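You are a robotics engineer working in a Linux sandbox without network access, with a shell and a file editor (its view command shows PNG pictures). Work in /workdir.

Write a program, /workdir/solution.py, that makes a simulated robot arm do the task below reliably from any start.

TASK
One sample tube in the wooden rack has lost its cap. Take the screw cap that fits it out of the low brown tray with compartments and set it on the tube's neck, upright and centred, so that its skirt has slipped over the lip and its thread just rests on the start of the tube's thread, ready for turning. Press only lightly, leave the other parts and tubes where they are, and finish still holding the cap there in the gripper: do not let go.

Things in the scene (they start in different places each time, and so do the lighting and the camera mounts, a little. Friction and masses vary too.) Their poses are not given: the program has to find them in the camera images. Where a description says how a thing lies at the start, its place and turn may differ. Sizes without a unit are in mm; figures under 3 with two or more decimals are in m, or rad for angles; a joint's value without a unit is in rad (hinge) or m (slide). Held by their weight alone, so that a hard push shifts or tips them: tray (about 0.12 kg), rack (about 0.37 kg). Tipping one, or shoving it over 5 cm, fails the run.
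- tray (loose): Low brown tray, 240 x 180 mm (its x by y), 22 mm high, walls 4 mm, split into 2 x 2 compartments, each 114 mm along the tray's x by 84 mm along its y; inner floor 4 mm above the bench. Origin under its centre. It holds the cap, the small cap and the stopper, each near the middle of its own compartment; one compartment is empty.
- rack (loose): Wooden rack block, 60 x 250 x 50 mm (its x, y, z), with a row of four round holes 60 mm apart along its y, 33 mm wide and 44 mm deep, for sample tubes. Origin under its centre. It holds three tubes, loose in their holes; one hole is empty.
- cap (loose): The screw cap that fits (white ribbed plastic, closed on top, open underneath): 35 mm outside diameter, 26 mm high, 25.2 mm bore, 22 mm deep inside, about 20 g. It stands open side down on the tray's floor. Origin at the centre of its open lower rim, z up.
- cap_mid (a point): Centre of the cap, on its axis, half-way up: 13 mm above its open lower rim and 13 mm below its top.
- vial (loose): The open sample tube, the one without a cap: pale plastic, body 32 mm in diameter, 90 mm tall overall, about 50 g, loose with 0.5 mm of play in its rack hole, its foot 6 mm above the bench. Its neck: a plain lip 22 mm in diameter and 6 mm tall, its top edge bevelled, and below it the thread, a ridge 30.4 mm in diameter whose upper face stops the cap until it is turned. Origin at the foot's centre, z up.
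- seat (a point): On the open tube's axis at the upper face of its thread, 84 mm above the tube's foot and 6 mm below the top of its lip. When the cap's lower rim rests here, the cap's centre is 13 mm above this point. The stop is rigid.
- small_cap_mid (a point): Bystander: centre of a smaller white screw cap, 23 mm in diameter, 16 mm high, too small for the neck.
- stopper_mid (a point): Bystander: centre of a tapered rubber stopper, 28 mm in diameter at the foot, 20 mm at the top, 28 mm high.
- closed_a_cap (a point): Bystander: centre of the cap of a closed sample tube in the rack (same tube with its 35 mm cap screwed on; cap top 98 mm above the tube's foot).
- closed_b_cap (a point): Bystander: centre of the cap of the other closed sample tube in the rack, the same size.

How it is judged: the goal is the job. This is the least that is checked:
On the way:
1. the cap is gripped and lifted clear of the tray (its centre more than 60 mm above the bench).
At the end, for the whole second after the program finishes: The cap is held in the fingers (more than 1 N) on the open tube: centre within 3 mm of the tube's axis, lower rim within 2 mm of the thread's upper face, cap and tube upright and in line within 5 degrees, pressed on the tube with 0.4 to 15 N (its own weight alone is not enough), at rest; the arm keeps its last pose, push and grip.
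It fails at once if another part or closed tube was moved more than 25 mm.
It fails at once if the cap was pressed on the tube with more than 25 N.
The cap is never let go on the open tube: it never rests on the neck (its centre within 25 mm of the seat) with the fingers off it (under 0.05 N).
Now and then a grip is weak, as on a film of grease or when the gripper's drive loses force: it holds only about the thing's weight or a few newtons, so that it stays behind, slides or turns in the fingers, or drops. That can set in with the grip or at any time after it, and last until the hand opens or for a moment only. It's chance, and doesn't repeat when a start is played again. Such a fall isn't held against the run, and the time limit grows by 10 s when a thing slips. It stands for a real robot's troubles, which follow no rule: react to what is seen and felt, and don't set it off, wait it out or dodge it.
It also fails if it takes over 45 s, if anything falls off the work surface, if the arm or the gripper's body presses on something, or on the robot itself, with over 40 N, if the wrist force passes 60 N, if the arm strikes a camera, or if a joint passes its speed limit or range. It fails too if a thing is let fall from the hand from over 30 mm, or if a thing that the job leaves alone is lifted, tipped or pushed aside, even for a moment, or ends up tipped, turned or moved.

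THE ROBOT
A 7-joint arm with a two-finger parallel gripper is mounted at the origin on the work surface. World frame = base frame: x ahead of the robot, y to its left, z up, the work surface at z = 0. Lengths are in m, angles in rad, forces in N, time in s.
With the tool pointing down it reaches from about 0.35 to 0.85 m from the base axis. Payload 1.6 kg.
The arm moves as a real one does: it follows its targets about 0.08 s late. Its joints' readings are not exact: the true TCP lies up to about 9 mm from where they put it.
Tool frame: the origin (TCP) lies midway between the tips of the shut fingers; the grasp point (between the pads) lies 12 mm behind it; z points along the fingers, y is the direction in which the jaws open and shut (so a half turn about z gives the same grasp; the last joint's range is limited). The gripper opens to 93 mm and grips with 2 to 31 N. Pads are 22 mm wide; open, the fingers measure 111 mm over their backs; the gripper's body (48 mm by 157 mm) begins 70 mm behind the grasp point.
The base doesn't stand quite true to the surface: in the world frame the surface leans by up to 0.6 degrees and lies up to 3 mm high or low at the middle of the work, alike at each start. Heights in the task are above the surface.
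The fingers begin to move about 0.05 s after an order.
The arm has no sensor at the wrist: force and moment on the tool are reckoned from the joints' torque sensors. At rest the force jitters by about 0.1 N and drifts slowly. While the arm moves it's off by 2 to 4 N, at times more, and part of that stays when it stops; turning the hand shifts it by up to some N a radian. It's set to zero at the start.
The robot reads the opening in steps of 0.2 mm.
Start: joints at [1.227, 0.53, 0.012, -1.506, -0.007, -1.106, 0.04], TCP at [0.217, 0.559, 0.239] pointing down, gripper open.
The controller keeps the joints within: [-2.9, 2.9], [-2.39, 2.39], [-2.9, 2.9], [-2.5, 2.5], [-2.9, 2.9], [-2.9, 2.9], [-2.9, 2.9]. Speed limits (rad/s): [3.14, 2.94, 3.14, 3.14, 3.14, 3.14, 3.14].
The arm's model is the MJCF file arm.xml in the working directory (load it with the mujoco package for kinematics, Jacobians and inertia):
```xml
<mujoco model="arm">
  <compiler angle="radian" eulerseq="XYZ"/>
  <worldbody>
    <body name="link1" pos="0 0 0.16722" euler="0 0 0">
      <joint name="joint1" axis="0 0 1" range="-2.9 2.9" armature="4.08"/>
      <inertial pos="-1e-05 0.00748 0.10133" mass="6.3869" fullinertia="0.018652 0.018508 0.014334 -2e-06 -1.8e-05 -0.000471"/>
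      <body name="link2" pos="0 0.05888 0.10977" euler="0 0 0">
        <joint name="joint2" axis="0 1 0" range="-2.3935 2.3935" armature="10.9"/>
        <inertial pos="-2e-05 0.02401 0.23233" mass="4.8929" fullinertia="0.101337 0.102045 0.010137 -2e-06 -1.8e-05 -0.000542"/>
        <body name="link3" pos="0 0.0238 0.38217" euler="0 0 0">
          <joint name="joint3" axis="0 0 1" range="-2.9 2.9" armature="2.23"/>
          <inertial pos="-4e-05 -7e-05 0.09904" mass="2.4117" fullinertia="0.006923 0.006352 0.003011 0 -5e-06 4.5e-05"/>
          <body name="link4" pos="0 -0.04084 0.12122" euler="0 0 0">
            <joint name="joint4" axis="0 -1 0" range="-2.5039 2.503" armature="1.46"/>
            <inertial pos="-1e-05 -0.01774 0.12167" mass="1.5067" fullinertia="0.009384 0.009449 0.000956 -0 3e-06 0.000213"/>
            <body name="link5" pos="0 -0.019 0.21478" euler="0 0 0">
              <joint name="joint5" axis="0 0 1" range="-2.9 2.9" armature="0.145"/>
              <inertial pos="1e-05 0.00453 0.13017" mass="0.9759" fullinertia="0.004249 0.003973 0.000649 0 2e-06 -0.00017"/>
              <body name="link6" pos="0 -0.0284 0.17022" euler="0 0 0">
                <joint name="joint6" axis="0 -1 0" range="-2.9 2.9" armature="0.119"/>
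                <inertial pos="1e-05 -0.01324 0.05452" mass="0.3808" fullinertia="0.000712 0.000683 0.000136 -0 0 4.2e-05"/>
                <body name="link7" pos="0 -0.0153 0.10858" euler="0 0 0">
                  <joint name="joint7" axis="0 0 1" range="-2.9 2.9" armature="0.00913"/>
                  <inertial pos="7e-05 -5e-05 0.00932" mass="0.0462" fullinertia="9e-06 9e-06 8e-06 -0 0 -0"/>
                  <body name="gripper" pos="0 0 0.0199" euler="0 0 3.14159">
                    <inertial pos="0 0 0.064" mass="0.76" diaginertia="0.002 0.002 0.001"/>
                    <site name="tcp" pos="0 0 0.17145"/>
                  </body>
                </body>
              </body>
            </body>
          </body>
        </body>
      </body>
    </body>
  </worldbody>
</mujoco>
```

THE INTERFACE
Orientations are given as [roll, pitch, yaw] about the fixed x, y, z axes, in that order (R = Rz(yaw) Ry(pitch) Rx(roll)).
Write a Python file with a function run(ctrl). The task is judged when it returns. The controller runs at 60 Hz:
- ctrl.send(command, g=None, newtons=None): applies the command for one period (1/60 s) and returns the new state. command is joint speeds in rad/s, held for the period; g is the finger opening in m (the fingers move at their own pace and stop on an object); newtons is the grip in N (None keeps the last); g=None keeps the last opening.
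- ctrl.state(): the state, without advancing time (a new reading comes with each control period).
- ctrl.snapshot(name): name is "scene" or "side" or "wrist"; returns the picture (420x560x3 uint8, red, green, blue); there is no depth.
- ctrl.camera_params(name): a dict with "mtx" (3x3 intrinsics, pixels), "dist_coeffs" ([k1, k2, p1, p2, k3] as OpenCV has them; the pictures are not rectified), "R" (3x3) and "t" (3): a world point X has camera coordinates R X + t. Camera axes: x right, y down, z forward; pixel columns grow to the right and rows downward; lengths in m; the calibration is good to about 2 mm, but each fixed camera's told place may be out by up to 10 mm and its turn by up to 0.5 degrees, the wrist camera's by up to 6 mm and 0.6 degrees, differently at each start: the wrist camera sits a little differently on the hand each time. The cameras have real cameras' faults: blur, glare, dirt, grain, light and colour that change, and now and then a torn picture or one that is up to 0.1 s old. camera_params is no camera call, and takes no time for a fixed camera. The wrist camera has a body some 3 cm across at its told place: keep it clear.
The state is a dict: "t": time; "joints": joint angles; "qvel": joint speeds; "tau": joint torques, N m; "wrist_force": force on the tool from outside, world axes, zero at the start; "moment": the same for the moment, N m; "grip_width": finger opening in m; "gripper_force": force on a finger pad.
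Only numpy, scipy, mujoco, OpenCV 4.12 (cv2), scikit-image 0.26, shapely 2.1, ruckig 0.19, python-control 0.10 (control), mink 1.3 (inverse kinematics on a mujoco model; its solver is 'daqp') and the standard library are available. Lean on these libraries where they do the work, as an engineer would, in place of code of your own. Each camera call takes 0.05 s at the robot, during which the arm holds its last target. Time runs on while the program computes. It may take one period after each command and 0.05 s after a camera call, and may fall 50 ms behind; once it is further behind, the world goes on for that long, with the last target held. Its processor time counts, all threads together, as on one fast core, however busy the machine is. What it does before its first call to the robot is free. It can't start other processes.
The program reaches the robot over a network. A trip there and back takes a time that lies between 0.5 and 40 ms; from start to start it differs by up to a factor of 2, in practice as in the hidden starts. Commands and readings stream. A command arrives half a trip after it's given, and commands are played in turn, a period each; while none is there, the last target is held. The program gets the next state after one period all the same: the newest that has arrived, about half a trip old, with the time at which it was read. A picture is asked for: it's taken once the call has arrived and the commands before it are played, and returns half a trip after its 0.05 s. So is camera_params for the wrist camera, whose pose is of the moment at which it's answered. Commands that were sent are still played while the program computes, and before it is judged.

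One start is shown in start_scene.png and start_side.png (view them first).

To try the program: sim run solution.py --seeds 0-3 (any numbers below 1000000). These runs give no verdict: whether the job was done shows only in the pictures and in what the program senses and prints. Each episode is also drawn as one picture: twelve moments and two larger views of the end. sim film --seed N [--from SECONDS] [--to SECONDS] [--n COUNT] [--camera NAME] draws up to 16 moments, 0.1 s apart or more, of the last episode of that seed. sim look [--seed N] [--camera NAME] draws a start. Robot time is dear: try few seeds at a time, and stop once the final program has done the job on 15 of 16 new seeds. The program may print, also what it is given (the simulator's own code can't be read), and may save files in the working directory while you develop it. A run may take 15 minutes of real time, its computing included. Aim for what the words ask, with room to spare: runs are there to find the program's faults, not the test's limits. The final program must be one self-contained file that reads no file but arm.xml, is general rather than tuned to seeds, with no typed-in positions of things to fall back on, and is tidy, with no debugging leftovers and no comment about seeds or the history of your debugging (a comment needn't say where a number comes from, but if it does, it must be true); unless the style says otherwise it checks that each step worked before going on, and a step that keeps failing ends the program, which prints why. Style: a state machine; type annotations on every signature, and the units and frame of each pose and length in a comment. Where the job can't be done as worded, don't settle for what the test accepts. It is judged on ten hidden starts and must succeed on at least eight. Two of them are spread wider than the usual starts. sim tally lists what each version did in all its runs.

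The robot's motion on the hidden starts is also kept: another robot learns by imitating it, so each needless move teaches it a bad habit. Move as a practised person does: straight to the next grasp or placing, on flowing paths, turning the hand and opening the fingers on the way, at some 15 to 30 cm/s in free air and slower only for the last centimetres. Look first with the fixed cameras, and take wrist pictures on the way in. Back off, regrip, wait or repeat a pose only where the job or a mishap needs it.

View /workdir/start_scene.png

View /workdir/start_side.png

```bash
cd /workdir; ls -la; cat arm.xml | head -5; sim --help; sim run --help; sim look --help; sim film --help; nproc; python -V
```

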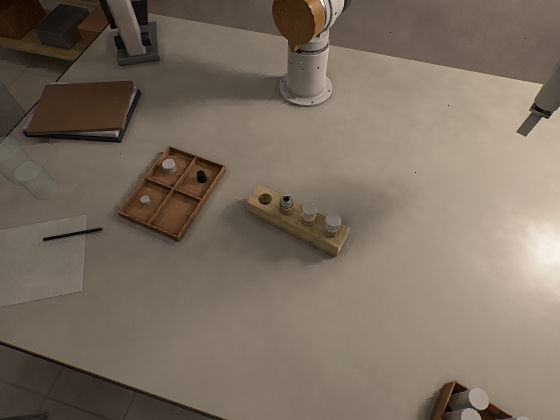

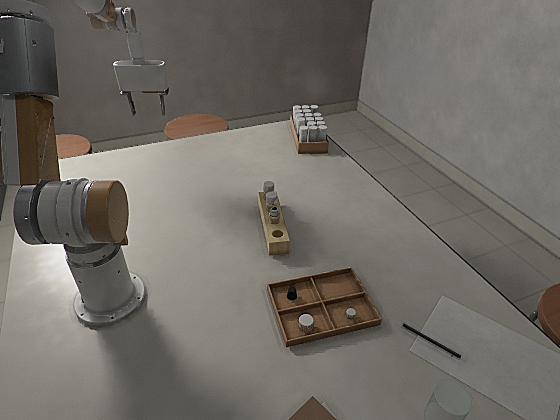

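```text
total 604
drwxr-xr-x  3 agent agent   4096 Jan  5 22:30 .
drwxr-xr-x 23 root  root    4096 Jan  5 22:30 ..
-rw-r--r--  1 agent agent   2404 Jan  1  1970 arm.xml
drwxr-xr-x  2 agent agent   4096 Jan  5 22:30 pics
-rw-r--r--  1 agent agent 260727 Jan  1  1970 start_scene.png
-rw-r--r--  1 agent agent 338936 Jan  1  1970 start_side.png
<mujoco model="arm">
  <compiler angle="radian" eulerseq="XYZ"/>
  <worldbody>
    <body name="link1" pos="0 0 0.16722" euler="0 0 0">
      <joint name="joint1" axis="0 0 1" range="-2.9 2.9" armature="4.08"/>
usage: sim [-h] {run,look,film,tally} ...

positional arguments:
  {run,look,film,tally}

options:
  -h, --help            show this help message and exit
usage: sim run [-h] [--seeds SEEDS] [--film] program

positional arguments:
  program

options:
  -h, --help     show this help message and exit
  --seeds SEEDS
  --film
usage: sim look [-h] [--seed SEED] [--camera CAMERA]

options:
  -h, --help       show this help message and exit
  --seed SEED
  --camera CAMERA
usage: sim film [-h] [--seed SEED] [--from START] [--to STOP] [--n N]
                [--camera CAMERA]

options:
  -h, --help       show this help message and exit
  --seed SEED
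  --from START
  --to STOP
  --n N
  --camera CAMERA
4
Python 3.13.15
```

```bash
cd /workdir; for s in 1 2 3; do sim look --seed $s; done; sim look --seed 1 --camera wrist; ls -la pics; sim tally
```

```text
picture: /workdir/pics/look_1.png
picture: /workdir/pics/look_2.png
picture: /workdir/pics/look_3.png
picture: /workdir/pics/look_4.png
total 1016
drwxr-xr-x 2 agent agent   4096 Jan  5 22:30 .
drwxr-xr-x 3 agent agent   4096 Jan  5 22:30 ..
-rw-r--r-- 1 agent agent 258149 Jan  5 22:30 look_1.png
-rw-r--r-- 1 agent agent 258882 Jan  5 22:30 look_2.png
-rw-r--r-- 1 agent agent 254133 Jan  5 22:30 look_3.png
-rw-r--r-- 1 agent agent 246825 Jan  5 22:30 look_4.png
no runs yet
```

```bash
cd /workdir; python -c "
import cv2,numpy as np
a=[cv2.imread(f'pics/look_{i}.png') for i in (1,2,3,4)]
print([x.shape for x in a])
cv2.imwrite('m.png',np.vstack([np.hstack(a[:2]),np.hstack(a[2:])]))"
```

View /workdir/m.png

```text
[(420, 560, 3), (420, 560, 3), (420, 560, 3), (420, 560, 3)]
```

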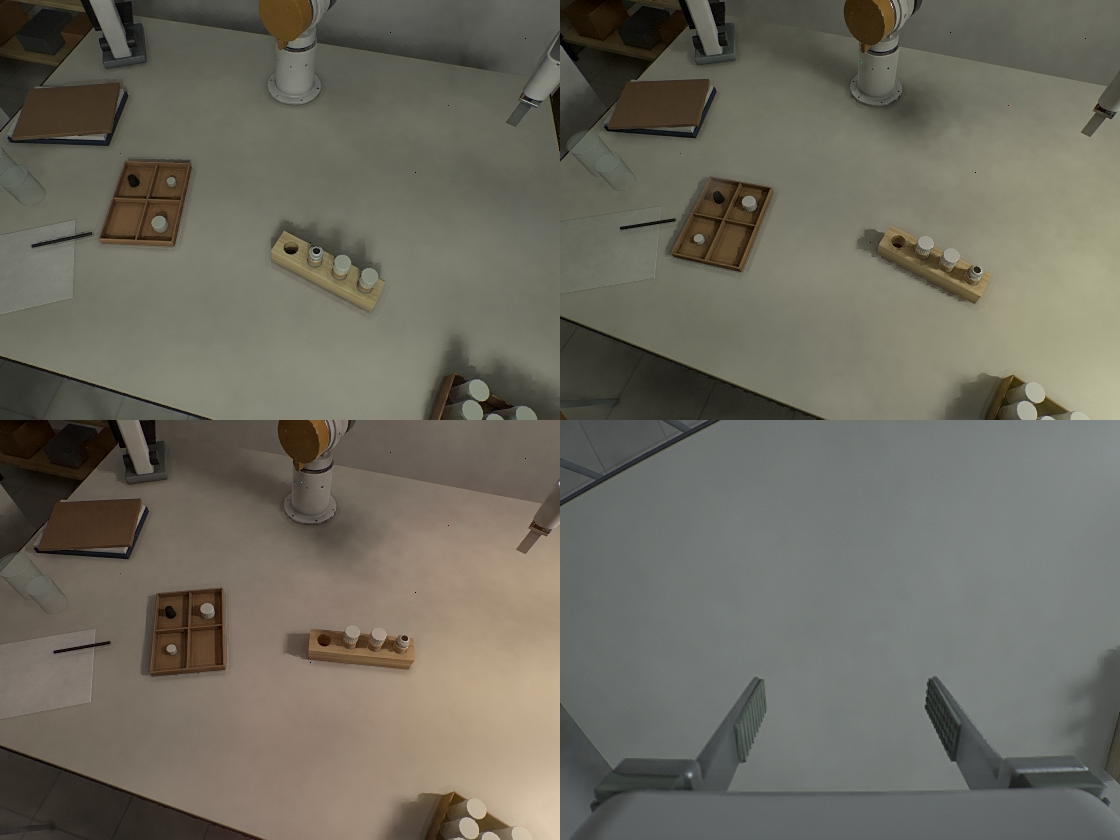

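```bash
cd /workdir; mkdir -p data; cat > probe.py <<'E'
import numpy as np, pickle, time, glob
def run(ctrl):
    d={'st':ctrl.state()}
    for n in ('scene','side','wrist'):
        d[n]=[ctrl.snapshot(n) for _ in range(2)]; d[n+'_p']=ctrl.camera_params(n)
        print(n, ctrl.state()['t'])
    k=len(glob.glob('data/p_*.pkl'))
    pickle.dump(d,open(f'data/p_{k:03d}.pkl','wb'))
    np.set_printoptions(precision=4,suppress=True)
    if k<2:
        print(d['st'])
        for n in ('scene','side','wrist'):
            p=d[n+'_p']; print(n,p,-np.array(p['R']).T@np.array(p['t']))
E
sim run probe.py --seeds 0-7; ls data pics
```

```text
seed 0: ran (1.71 s)
  peaks (forces smoothed over 0.04 s; joint_speed as a share of its limit): {'wrist_N': 0.03, 'joint_speed': 0.0}
  printed:
    scene 0.125
    side 0.2583
    wrist 0.4
seed 1: ran (1.71 s)
  peaks (forces smoothed over 0.04 s; joint_speed as a share of its limit): {'wrist_N': 0.03, 'joint_speed': 0.0}
  printed:
    scene 0.125
    side 0.25
    wrist 0.4
seed 2: ran (1.69 s)
  peaks (forces smoothed over 0.04 s; joint_speed as a share of its limit): {'wrist_N': 0.03, 'joint_speed': 0.0}
  printed:
    scene 0.1167
    side 0.2417
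    wrist 0.3833
    {'t': 0.0, 'joints': array([ 1.2272,  0.5299,  0.0119, -1.5062, -0.0066, -1.1061,  0.0404]), 'qvel': array([ 0.0015,  0.0007,  0.0014, -0.0016,  0.0012,  0.0013,  0.0004]), 'tau': array([  0.0353, -31.6434,  -1.3483,   8.5167,  -0.4194,  -0.0205,
            -0.0008]), 'wrist_force': array([0., 0., 0.]), 'moment': array([ 0.0006,  0.0034, -0.0018]), 'gripper_force': 0.0, 'grip_width': 0.09317}
    scene {'mtx': array([[378.0992,   0.    , 283.5717],
           [  0.    , 377.6208, 209.7508],
           [  0.    ,   0.    ,   1.    ]]), 'dist_coeffs': array([-0.0562,  0.0644,  0.0006,  0.0008, -0.0208]), 'R': array([[-0.3175,  0.9483, -0.0011],
           [ 0.8085,  0.27  , -0.5229],
           [-0.4955, -0.1669, -0.8524]]), 't': array([ 0.0947, -0.4035,  1.2283])} [0.965  0.2242 0.8361]
    side {'mtx': array([[400.7208,   0.    , 279.5   ],
           [  0.    , 400.7208, 209.5   ],
           [  0.    ,   0.    ,   1.    ]]), 'dist_coeffs': array([0., 0., 0., 0., 0.]), 'R': array([[ 0.9011, -0.4336,  0.0106],
           [-0.2577, -0.5549, -0.791 ],
           [ 0.3488,  0.71  , -0.6117]]), 't': array([-0.4517,  0.2413,  1.0279])} [ 0.1107 -0.7918  0.8245]
    wrist {'mtx': array([[292.0167,   0.    , 279.5   ],
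           [  0.    , 296.1583, 209.5   ],
           [  0.    ,   0.    ,   1.    ]]), 'dist_coeffs': array([-0.0428, -0.001 ,  0.    ,  0.    ,  0.    ]), 'R': array([[ 0.932 , -0.3624,  0.0001],
           [-0.3443, -0.8853,  0.3124],
           [-0.1132, -0.2912, -0.9499]]), 't': array([0.0056, 0.5289, 0.5838])} [0.243  0.6403 0.3893]
seed 3: ran (1.7 s)
  peaks (forces smoothed over 0.04 s; joint_speed as a share of its limit): {'wrist_N': 0.03, 'joint_speed': 0.0}
  printed:
    scene 0.1167
    side 0.25
    wrist 0.3917
    {'t': 0.0, 'joints': array([ 1.2272,  0.5299,  0.0119, -1.5062, -0.0065, -1.1061,  0.0404]), 'qvel': array([ 0.0003,  0.0012, -0.0004, -0.0011,  0.0001, -0.0006,  0.0001]), 'tau': array([  0.0404, -31.6412,  -1.3457,   8.5121,  -0.4195,  -0.0176,
             0.0056]), 'wrist_force': array([0., 0., 0.]), 'moment': array([-0.0017, -0.0024, -0.0036]), 'gripper_force': 0.0, 'grip_width': 0.09317}
    scene {'mtx': array([[378.0992,   0.    , 283.5717],
           [  0.    , 377.6208, 209.7508],
           [  0.    ,   0.    ,   1.    ]]), 'dist_coeffs': array([-0.0562,  0.0644,  0.0006,  0.0008, -0.0208]), 'R': array([[-0.2962,  0.9551,  0.0004],
           [ 0.8167,  0.2534, -0.5185],
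           [-0.4953, -0.1532, -0.8551]]), 't': array([ 0.0853, -0.4074,  1.2265])} [0.9655 0.2097 0.8375]
    side {'mtx': array([[400.7208,   0.    , 279.5   ],
           [  0.    , 400.7208, 209.5   ],
           [  0.    ,   0.    ,   1.    ]]), 'dist_coeffs': array([0., 0., 0., 0., 0.]), 'R': array([[ 0.902 , -0.4315,  0.0114],
           [-0.2488, -0.5413, -0.8032],
           [ 0.3528,  0.7216, -0.5956]]), 't': array([-0.4314,  0.233 ,  1.0034])} [ 0.0931 -0.7841  0.7897]
    wrist {'mtx': array([[292.0167,   0.    , 279.5   ],
           [  0.    , 296.1583, 209.5   ],
           [  0.    ,   0.    ,   1.    ]]), 'dist_coeffs': array([-0.0428, -0.001 ,  0.    ,  0.    ,  0.    ]), 'R': array([[ 0.932 , -0.3624,  0.0001],
           [-0.3443, -0.8853,  0.3124],
           [-0.1132, -0.2912, -0.9499]]), 't': array([0.0056, 0.5289, 0.5838])} [0.243  0.6403 0.3893]
seed 4: ran (1.71 s)
  peaks (forces smoothed over 0.04 s; joint_speed as a share of its limit): {'wrist_N': 0.03, 'joint_speed': 0.0}
  printed:
    scene 0.125
    side 0.2583
    wrist 0.4
seed 5: ran (1.68 s)
  peaks (forces smoothed over 0.04 s; joint_speed as a share of its limit): {'wrist_N': 0.03, 'joint_speed': 0.0}
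  printed:
    scene 0.125
    side 0.25
    wrist 0.3833
seed 6: ran (1.71 s)
  peaks (forces smoothed over 0.04 s; joint_speed as a share of its limit): {'wrist_N': 0.03, 'joint_speed': 0.0}
  printed:
    scene 0.125
    side 0.2583
    wrist 0.4
seed 7: ran (1.7 s)
  peaks (forces smoothed over 0.04 s; joint_speed as a share of its limit): {'wrist_N': 0.03, 'joint_speed': 0.0}
  printed:
    scene 0.1167
    side 0.25
    wrist 0.3917
8 run
data:
p_000.pkl
p_001.pkl
p_002.pkl
p_003.pkl
p_004.pkl
p_005.pkl
p_006.pkl
p_007.pkl

pics:
look_1.png
look_2.png
look_3.png
look_4.png
```

```bash
cd /workdir; cat > v.py <<'E'
import cv2,numpy as np,pickle,mujoco
np.set_printoptions(precision=5,suppress=True)
D=[pickle.load(open(f'data/p_{i:03d}.pkl','rb')) for i in range(8)]
m=mujoco.MjModel.from_xml_path('arm.xml');d=mujoco.MjData(m)
for x in D[:3]:
    d.qpos[:]=x['st']['joints'];mujoco.mj_kinematics(m,d)
    R=d.site_xmat[0].reshape(3,3);p=d.site_xpos[0]
    c=x['wrist_p'];print(R,p,R.T@c['R'].T,R.T@(-c['R'].T@c['t']-p),c['mtx'])
def grid(a,n): return np.vstack([np.hstack(a[i:i+n]) for i in range(0,len(a),n)])[...,::-1]
cv2.imwrite('m.png',grid([cv2.resize(x['wrist'][0][230:420,60:500],None,fx=2,fy=2,interpolation=cv2.INTER_CUBIC) for x in D],2))
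cv2.imwrite('m2.png',grid([cv2.resize(x['scene'][0][120:330,70:430],None,fx=2.2,fy=2.2,interpolation=cv2.INTER_CUBIC) for x in D],2))
cv2.imwrite('m3.png',grid([cv2.resize(x['side'][0][150:400,200:450],None,fx=2,fy=2,interpolation=cv2.INTER_CUBIC) for x in D],4))
E
python v.py
```

View /workdir/m.png

View /workdir/m2.png

View /workdir/m3.png

```text
[[ 0.36232  0.93206 -0.00028]
 [ 0.93206 -0.36232 -0.00048]
 [-0.00055 -0.00009 -1.     ]] [0.21725 0.55901 0.23831] [[-0.00013 -0.95011 -0.31191]
 [ 1.      -0.00017  0.0001 ]
 [-0.00015 -0.31191  0.95011]] [ 0.08501 -0.00551 -0.15104] [[292.01667   0.      279.5    ]
 [  0.      296.15833 209.5    ]
 [  0.        0.        1.     ]]
[[ 0.36237  0.93203 -0.00032]
 [ 0.93203 -0.36237 -0.00049]
 [-0.00057 -0.00012 -1.     ]] [0.21726 0.559   0.23831] [[-0.00007 -0.95012 -0.31188]
 [ 1.      -0.00012  0.00015]
 [-0.00018 -0.31188  0.95012]] [ 0.08501 -0.00552 -0.15106] [[292.01667   0.      279.5    ]
 [  0.      296.15833 209.5    ]
 [  0.        0.        1.     ]]
[[ 0.36235  0.93204 -0.00031]
 [ 0.93204 -0.36235 -0.0005 ]
 [-0.00058 -0.0001  -1.     ]] [0.21726 0.55899 0.23831] [[-0.0001  -0.95012 -0.31187]
 [ 1.      -0.00014  0.00012]
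 [-0.00016 -0.31187  0.95012]] [ 0.08501 -0.00553 -0.15106] [[292.01667   0.      279.5    ]
 [  0.      296.15833 209.5    ]
 [  0.        0.        1.     ]]
```

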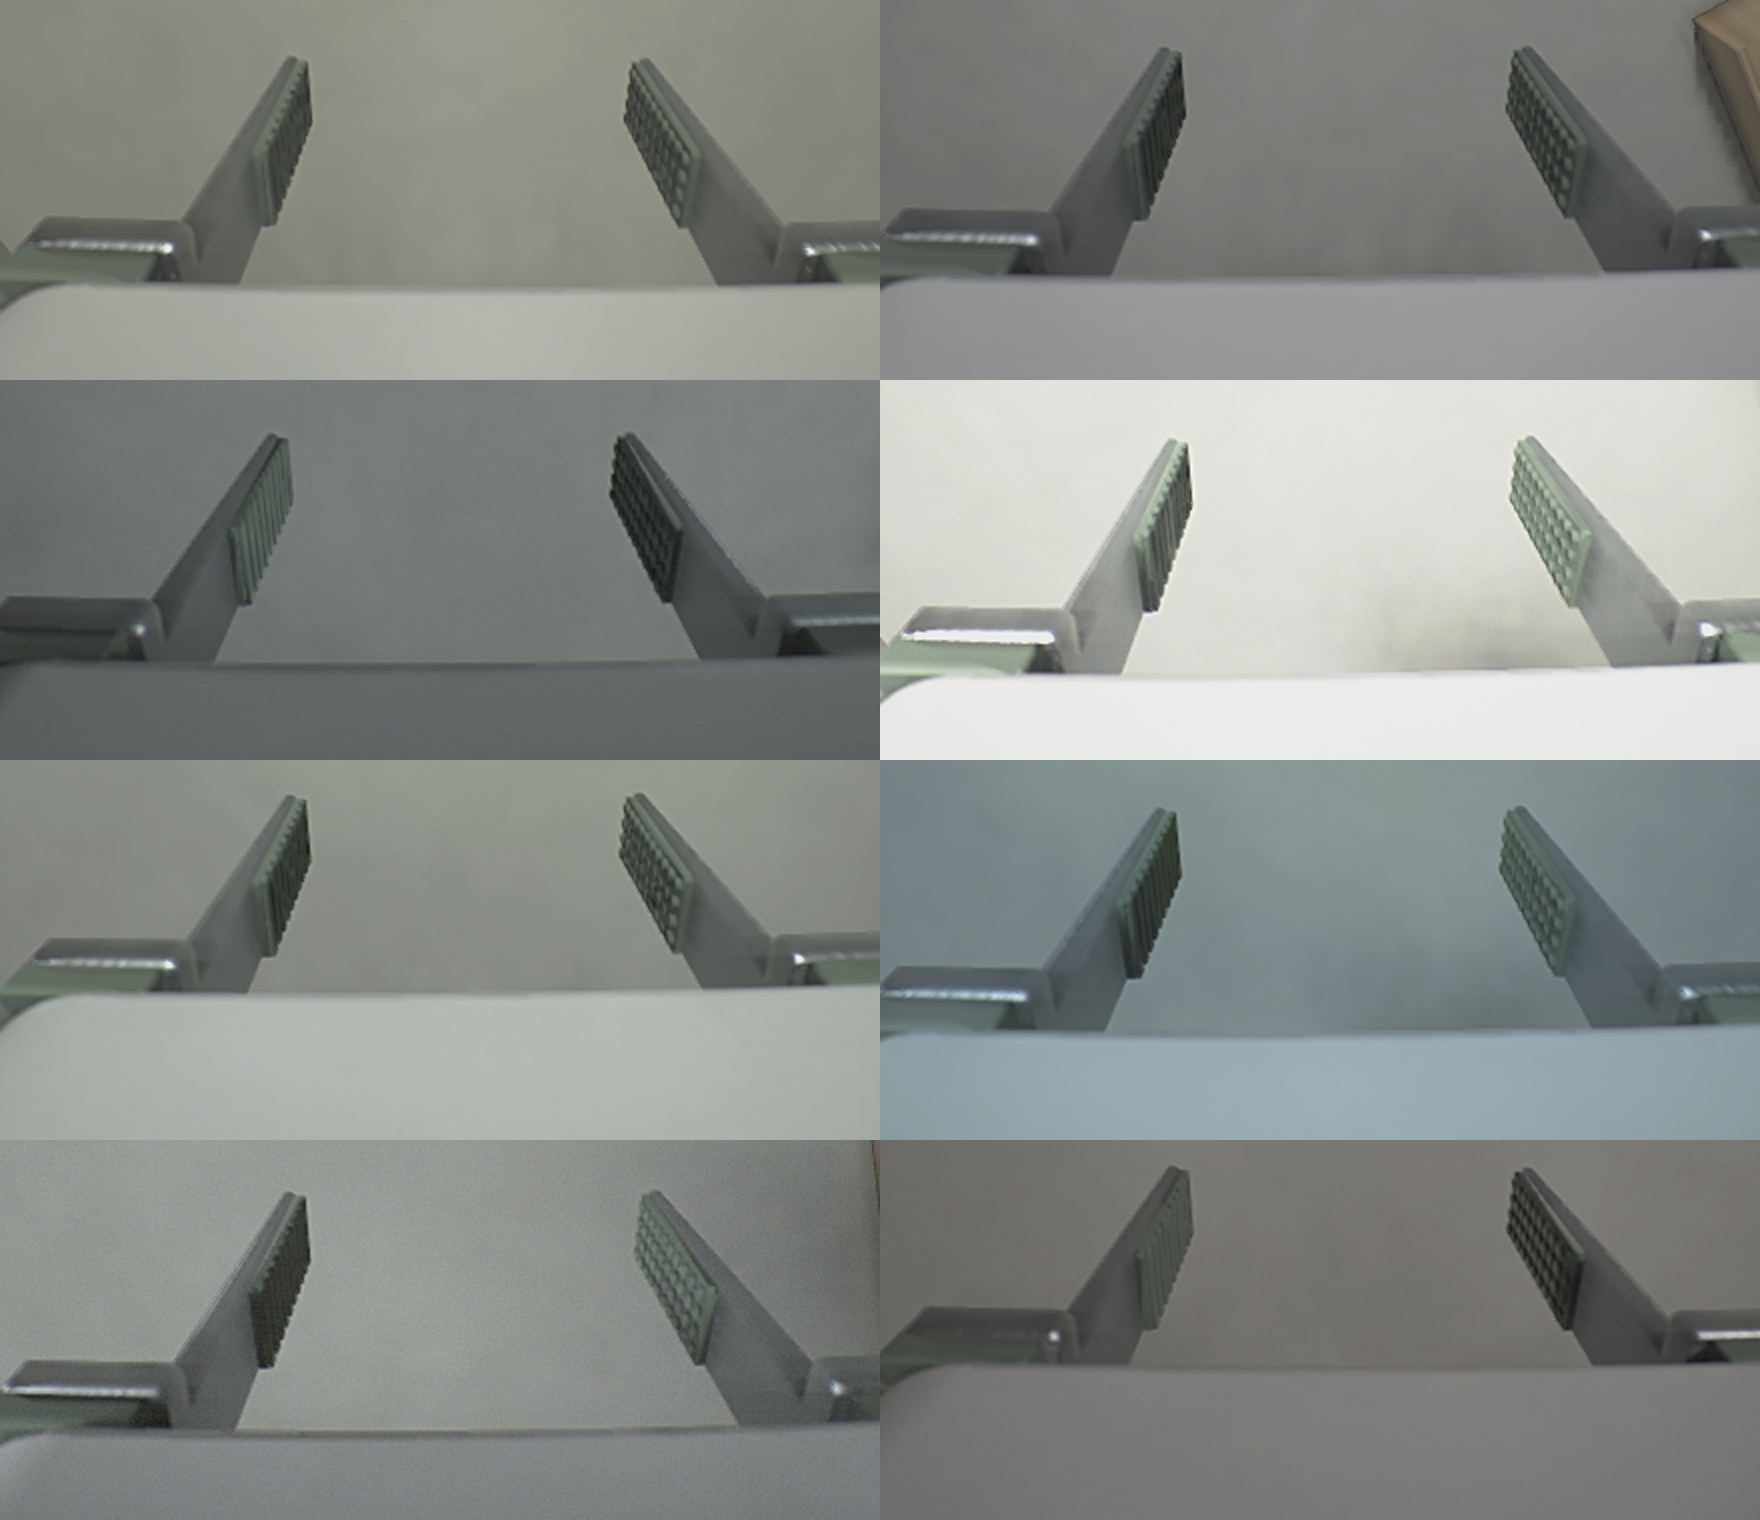

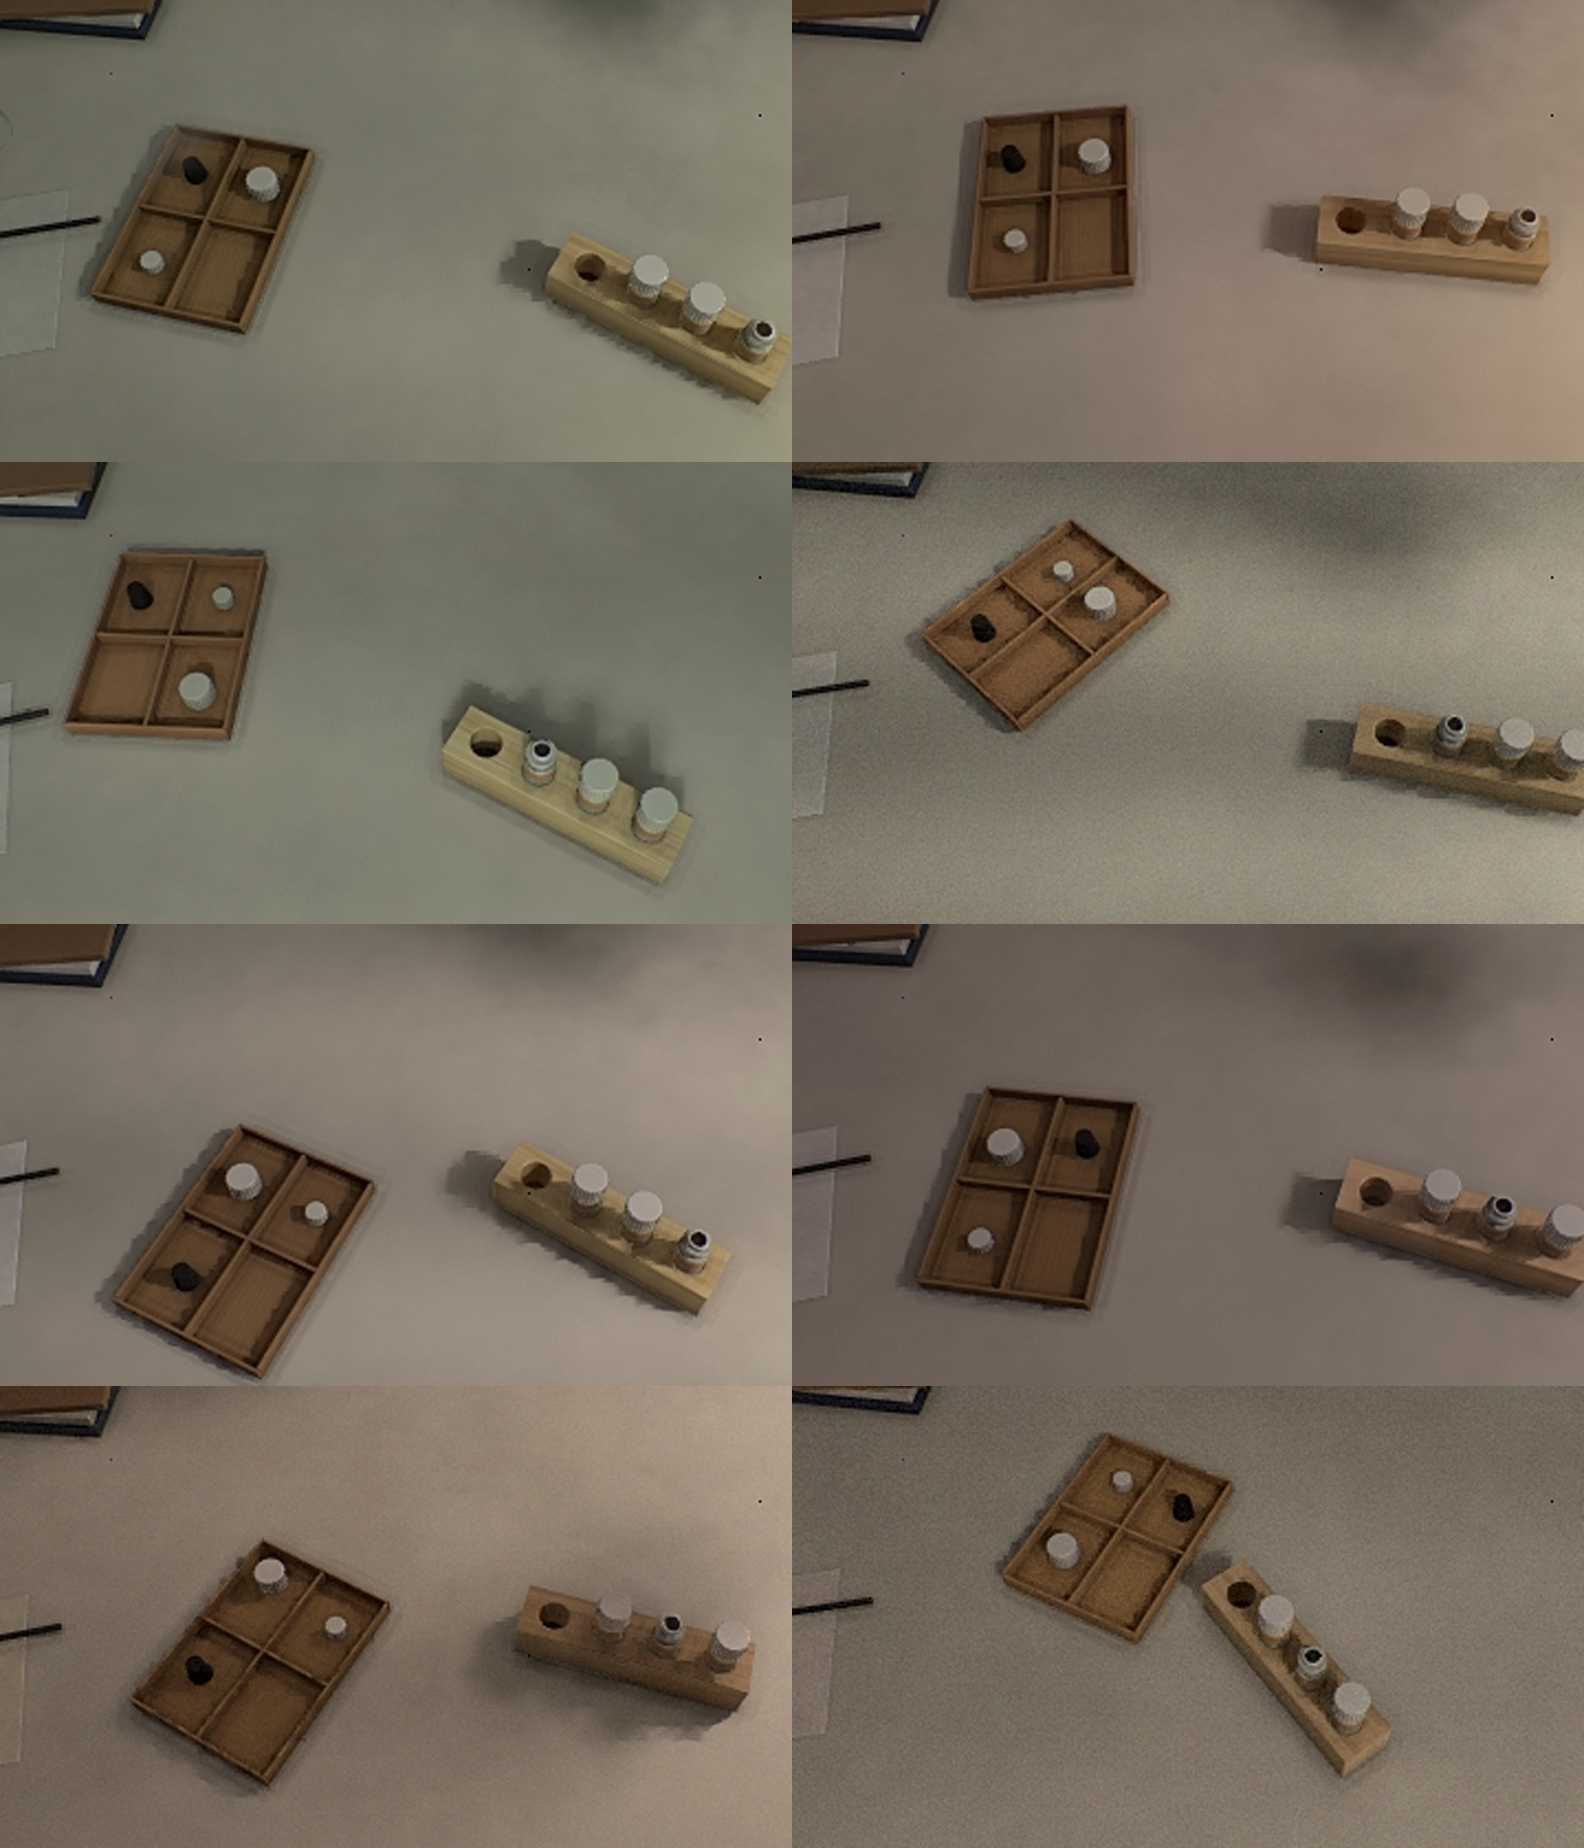

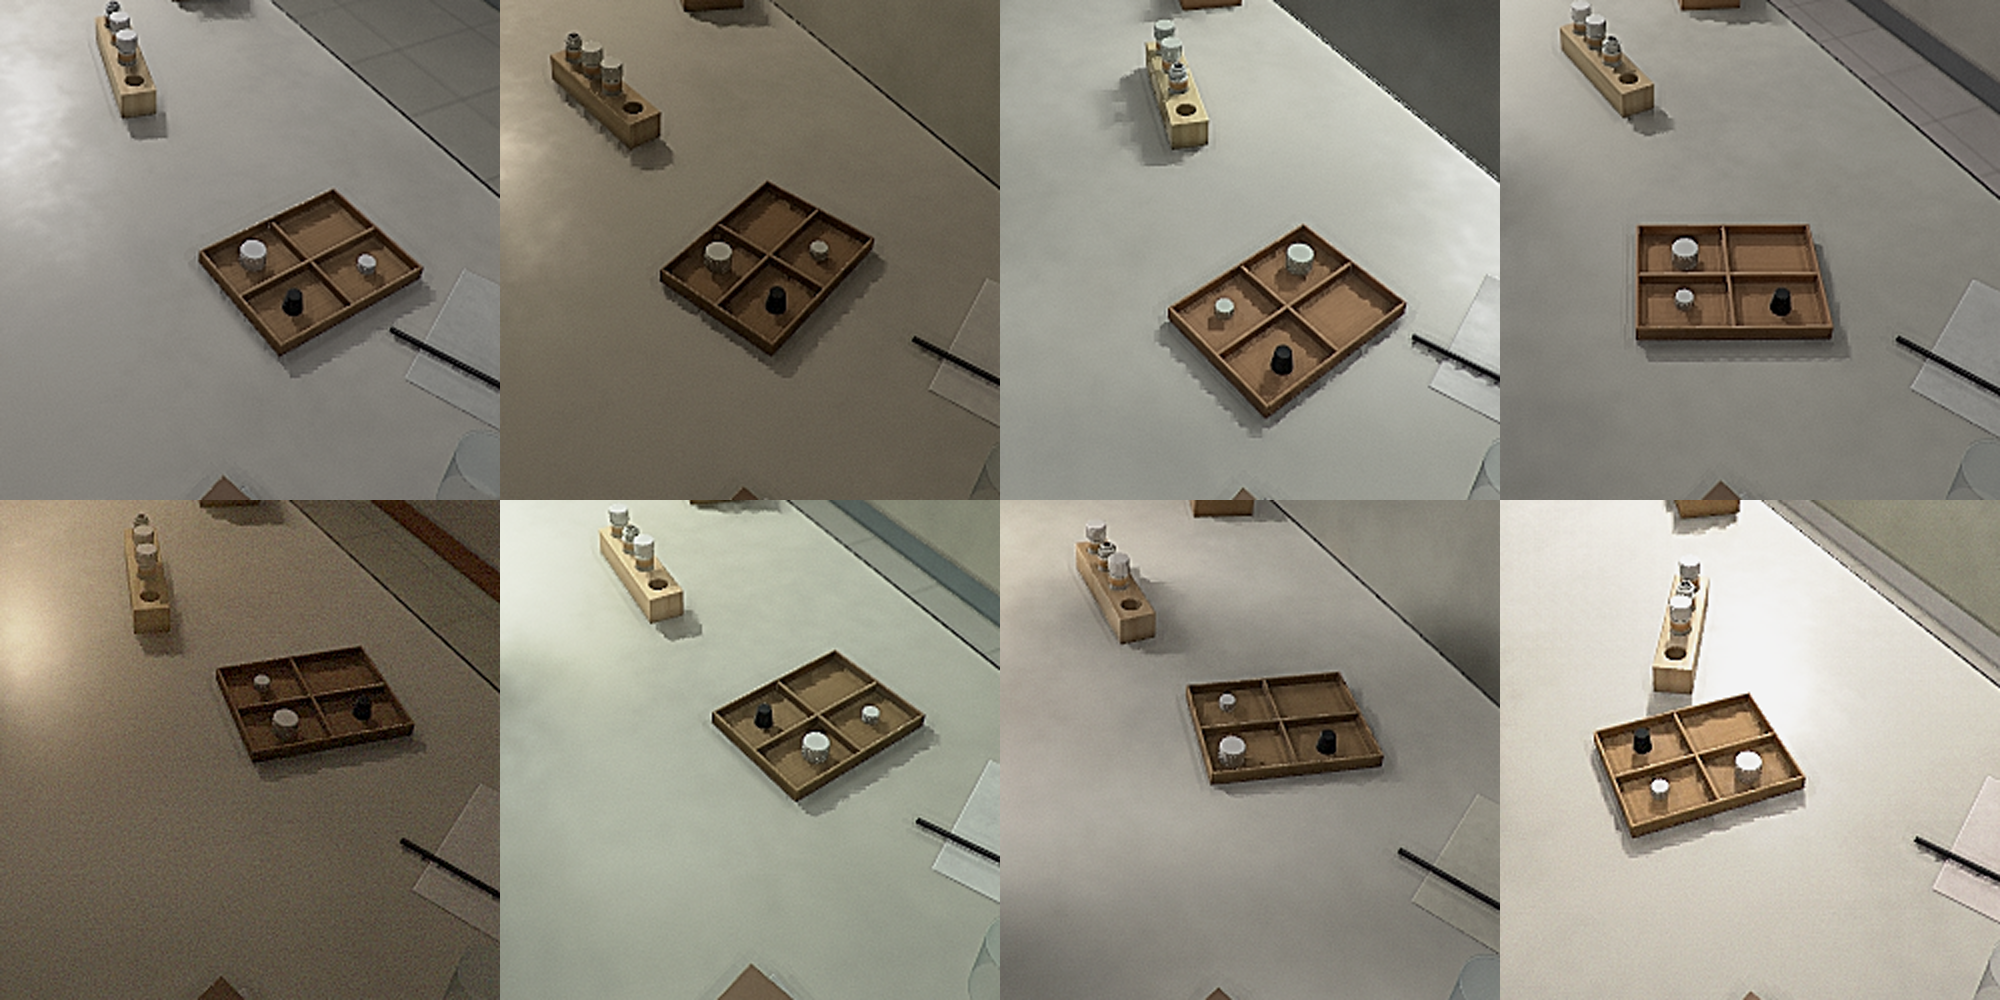

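```bash
cd /workdir; cat > fx.py <<'E'
from __future__ import annotations
import cv2,numpy as np,pickle,time,glob
from dataclasses import dataclass
cv2.setNumThreads(1)
@dataclass
class View:
    image: np.ndarray; mtx: np.ndarray; dist: np.ndarray; R: np.ndarray; t: np.ndarray
    def project(self,p):
        c=p@self.R.T+self.t
        z=np.maximum(c[...,2],1e-3); x=np.clip(c[...,0]/z,-1.3,1.3); y=np.clip(c[...,1]/z,-1.3,1.3)
        k1,k2,p1,p2,k3=self.dist; r2=x*x+y*y; g=1+r2*(k1+r2*(k2+r2*k3))
        u=x*g+2*p1*x*y+p2*(r2+2*x*x); v=y*g+p1*(r2+2*y*y)+2*p2*x*y
        return np.stack([self.mtx[0,0]*u+self.mtx[0,2],self.mtx[1,1]*v+self.mtx[1,2]],-1)
def mk(im,p): return View(im,p['mtx'],p['dist_coeffs'],p['R'],p['t'])
def sample(im,px): return cv2.remap(im,px.astype(np.float32),None,cv2.INTER_LINEAR,borderMode=cv2.BORDER_REPLICATE)
def wood(im):
    f=cv2.GaussianBlur(im.astype(np.float32),(0,0),0.8)+4
    w=np.log(f[...,0]/f[...,2])
    s=cv2.resize(np.clip(w*100+100,0,255).astype(np.uint8),None,fx=.25,fy=.25,interpolation=cv2.INTER_AREA)
    bg=(cv2.resize(cv2.medianBlur(s,41),w.shape[::-1]).astype(np.float32)-100)/100
    return w-bg
if __name__=='__main__':
    out=[]
    for f in sorted(glob.glob('data/p_*.pkl')):
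        d=pickle.load(open(f,'rb'));row=[]
        X,Y=np.meshgrid(np.arange(.1,.95,.004),np.arange(-.75,.75,.004),indexing='ij')
        for n in('scene','side'):
            v=mk(d[n][0],d[n+'_p']);px=v.project(np.stack([X,Y,0*X+.022],-1))
            row+=[sample(v.image,px),cv2.cvtColor(np.clip(sample(wood(v.image),px)*300+50,0,255).astype(np.uint8),cv2.COLOR_GRAY2RGB)]
        out.append(np.hstack(row))
    cv2.imwrite('m.png',np.vstack(out)[...,::-1])
E
python fx.py
```

View /workdir/m.png

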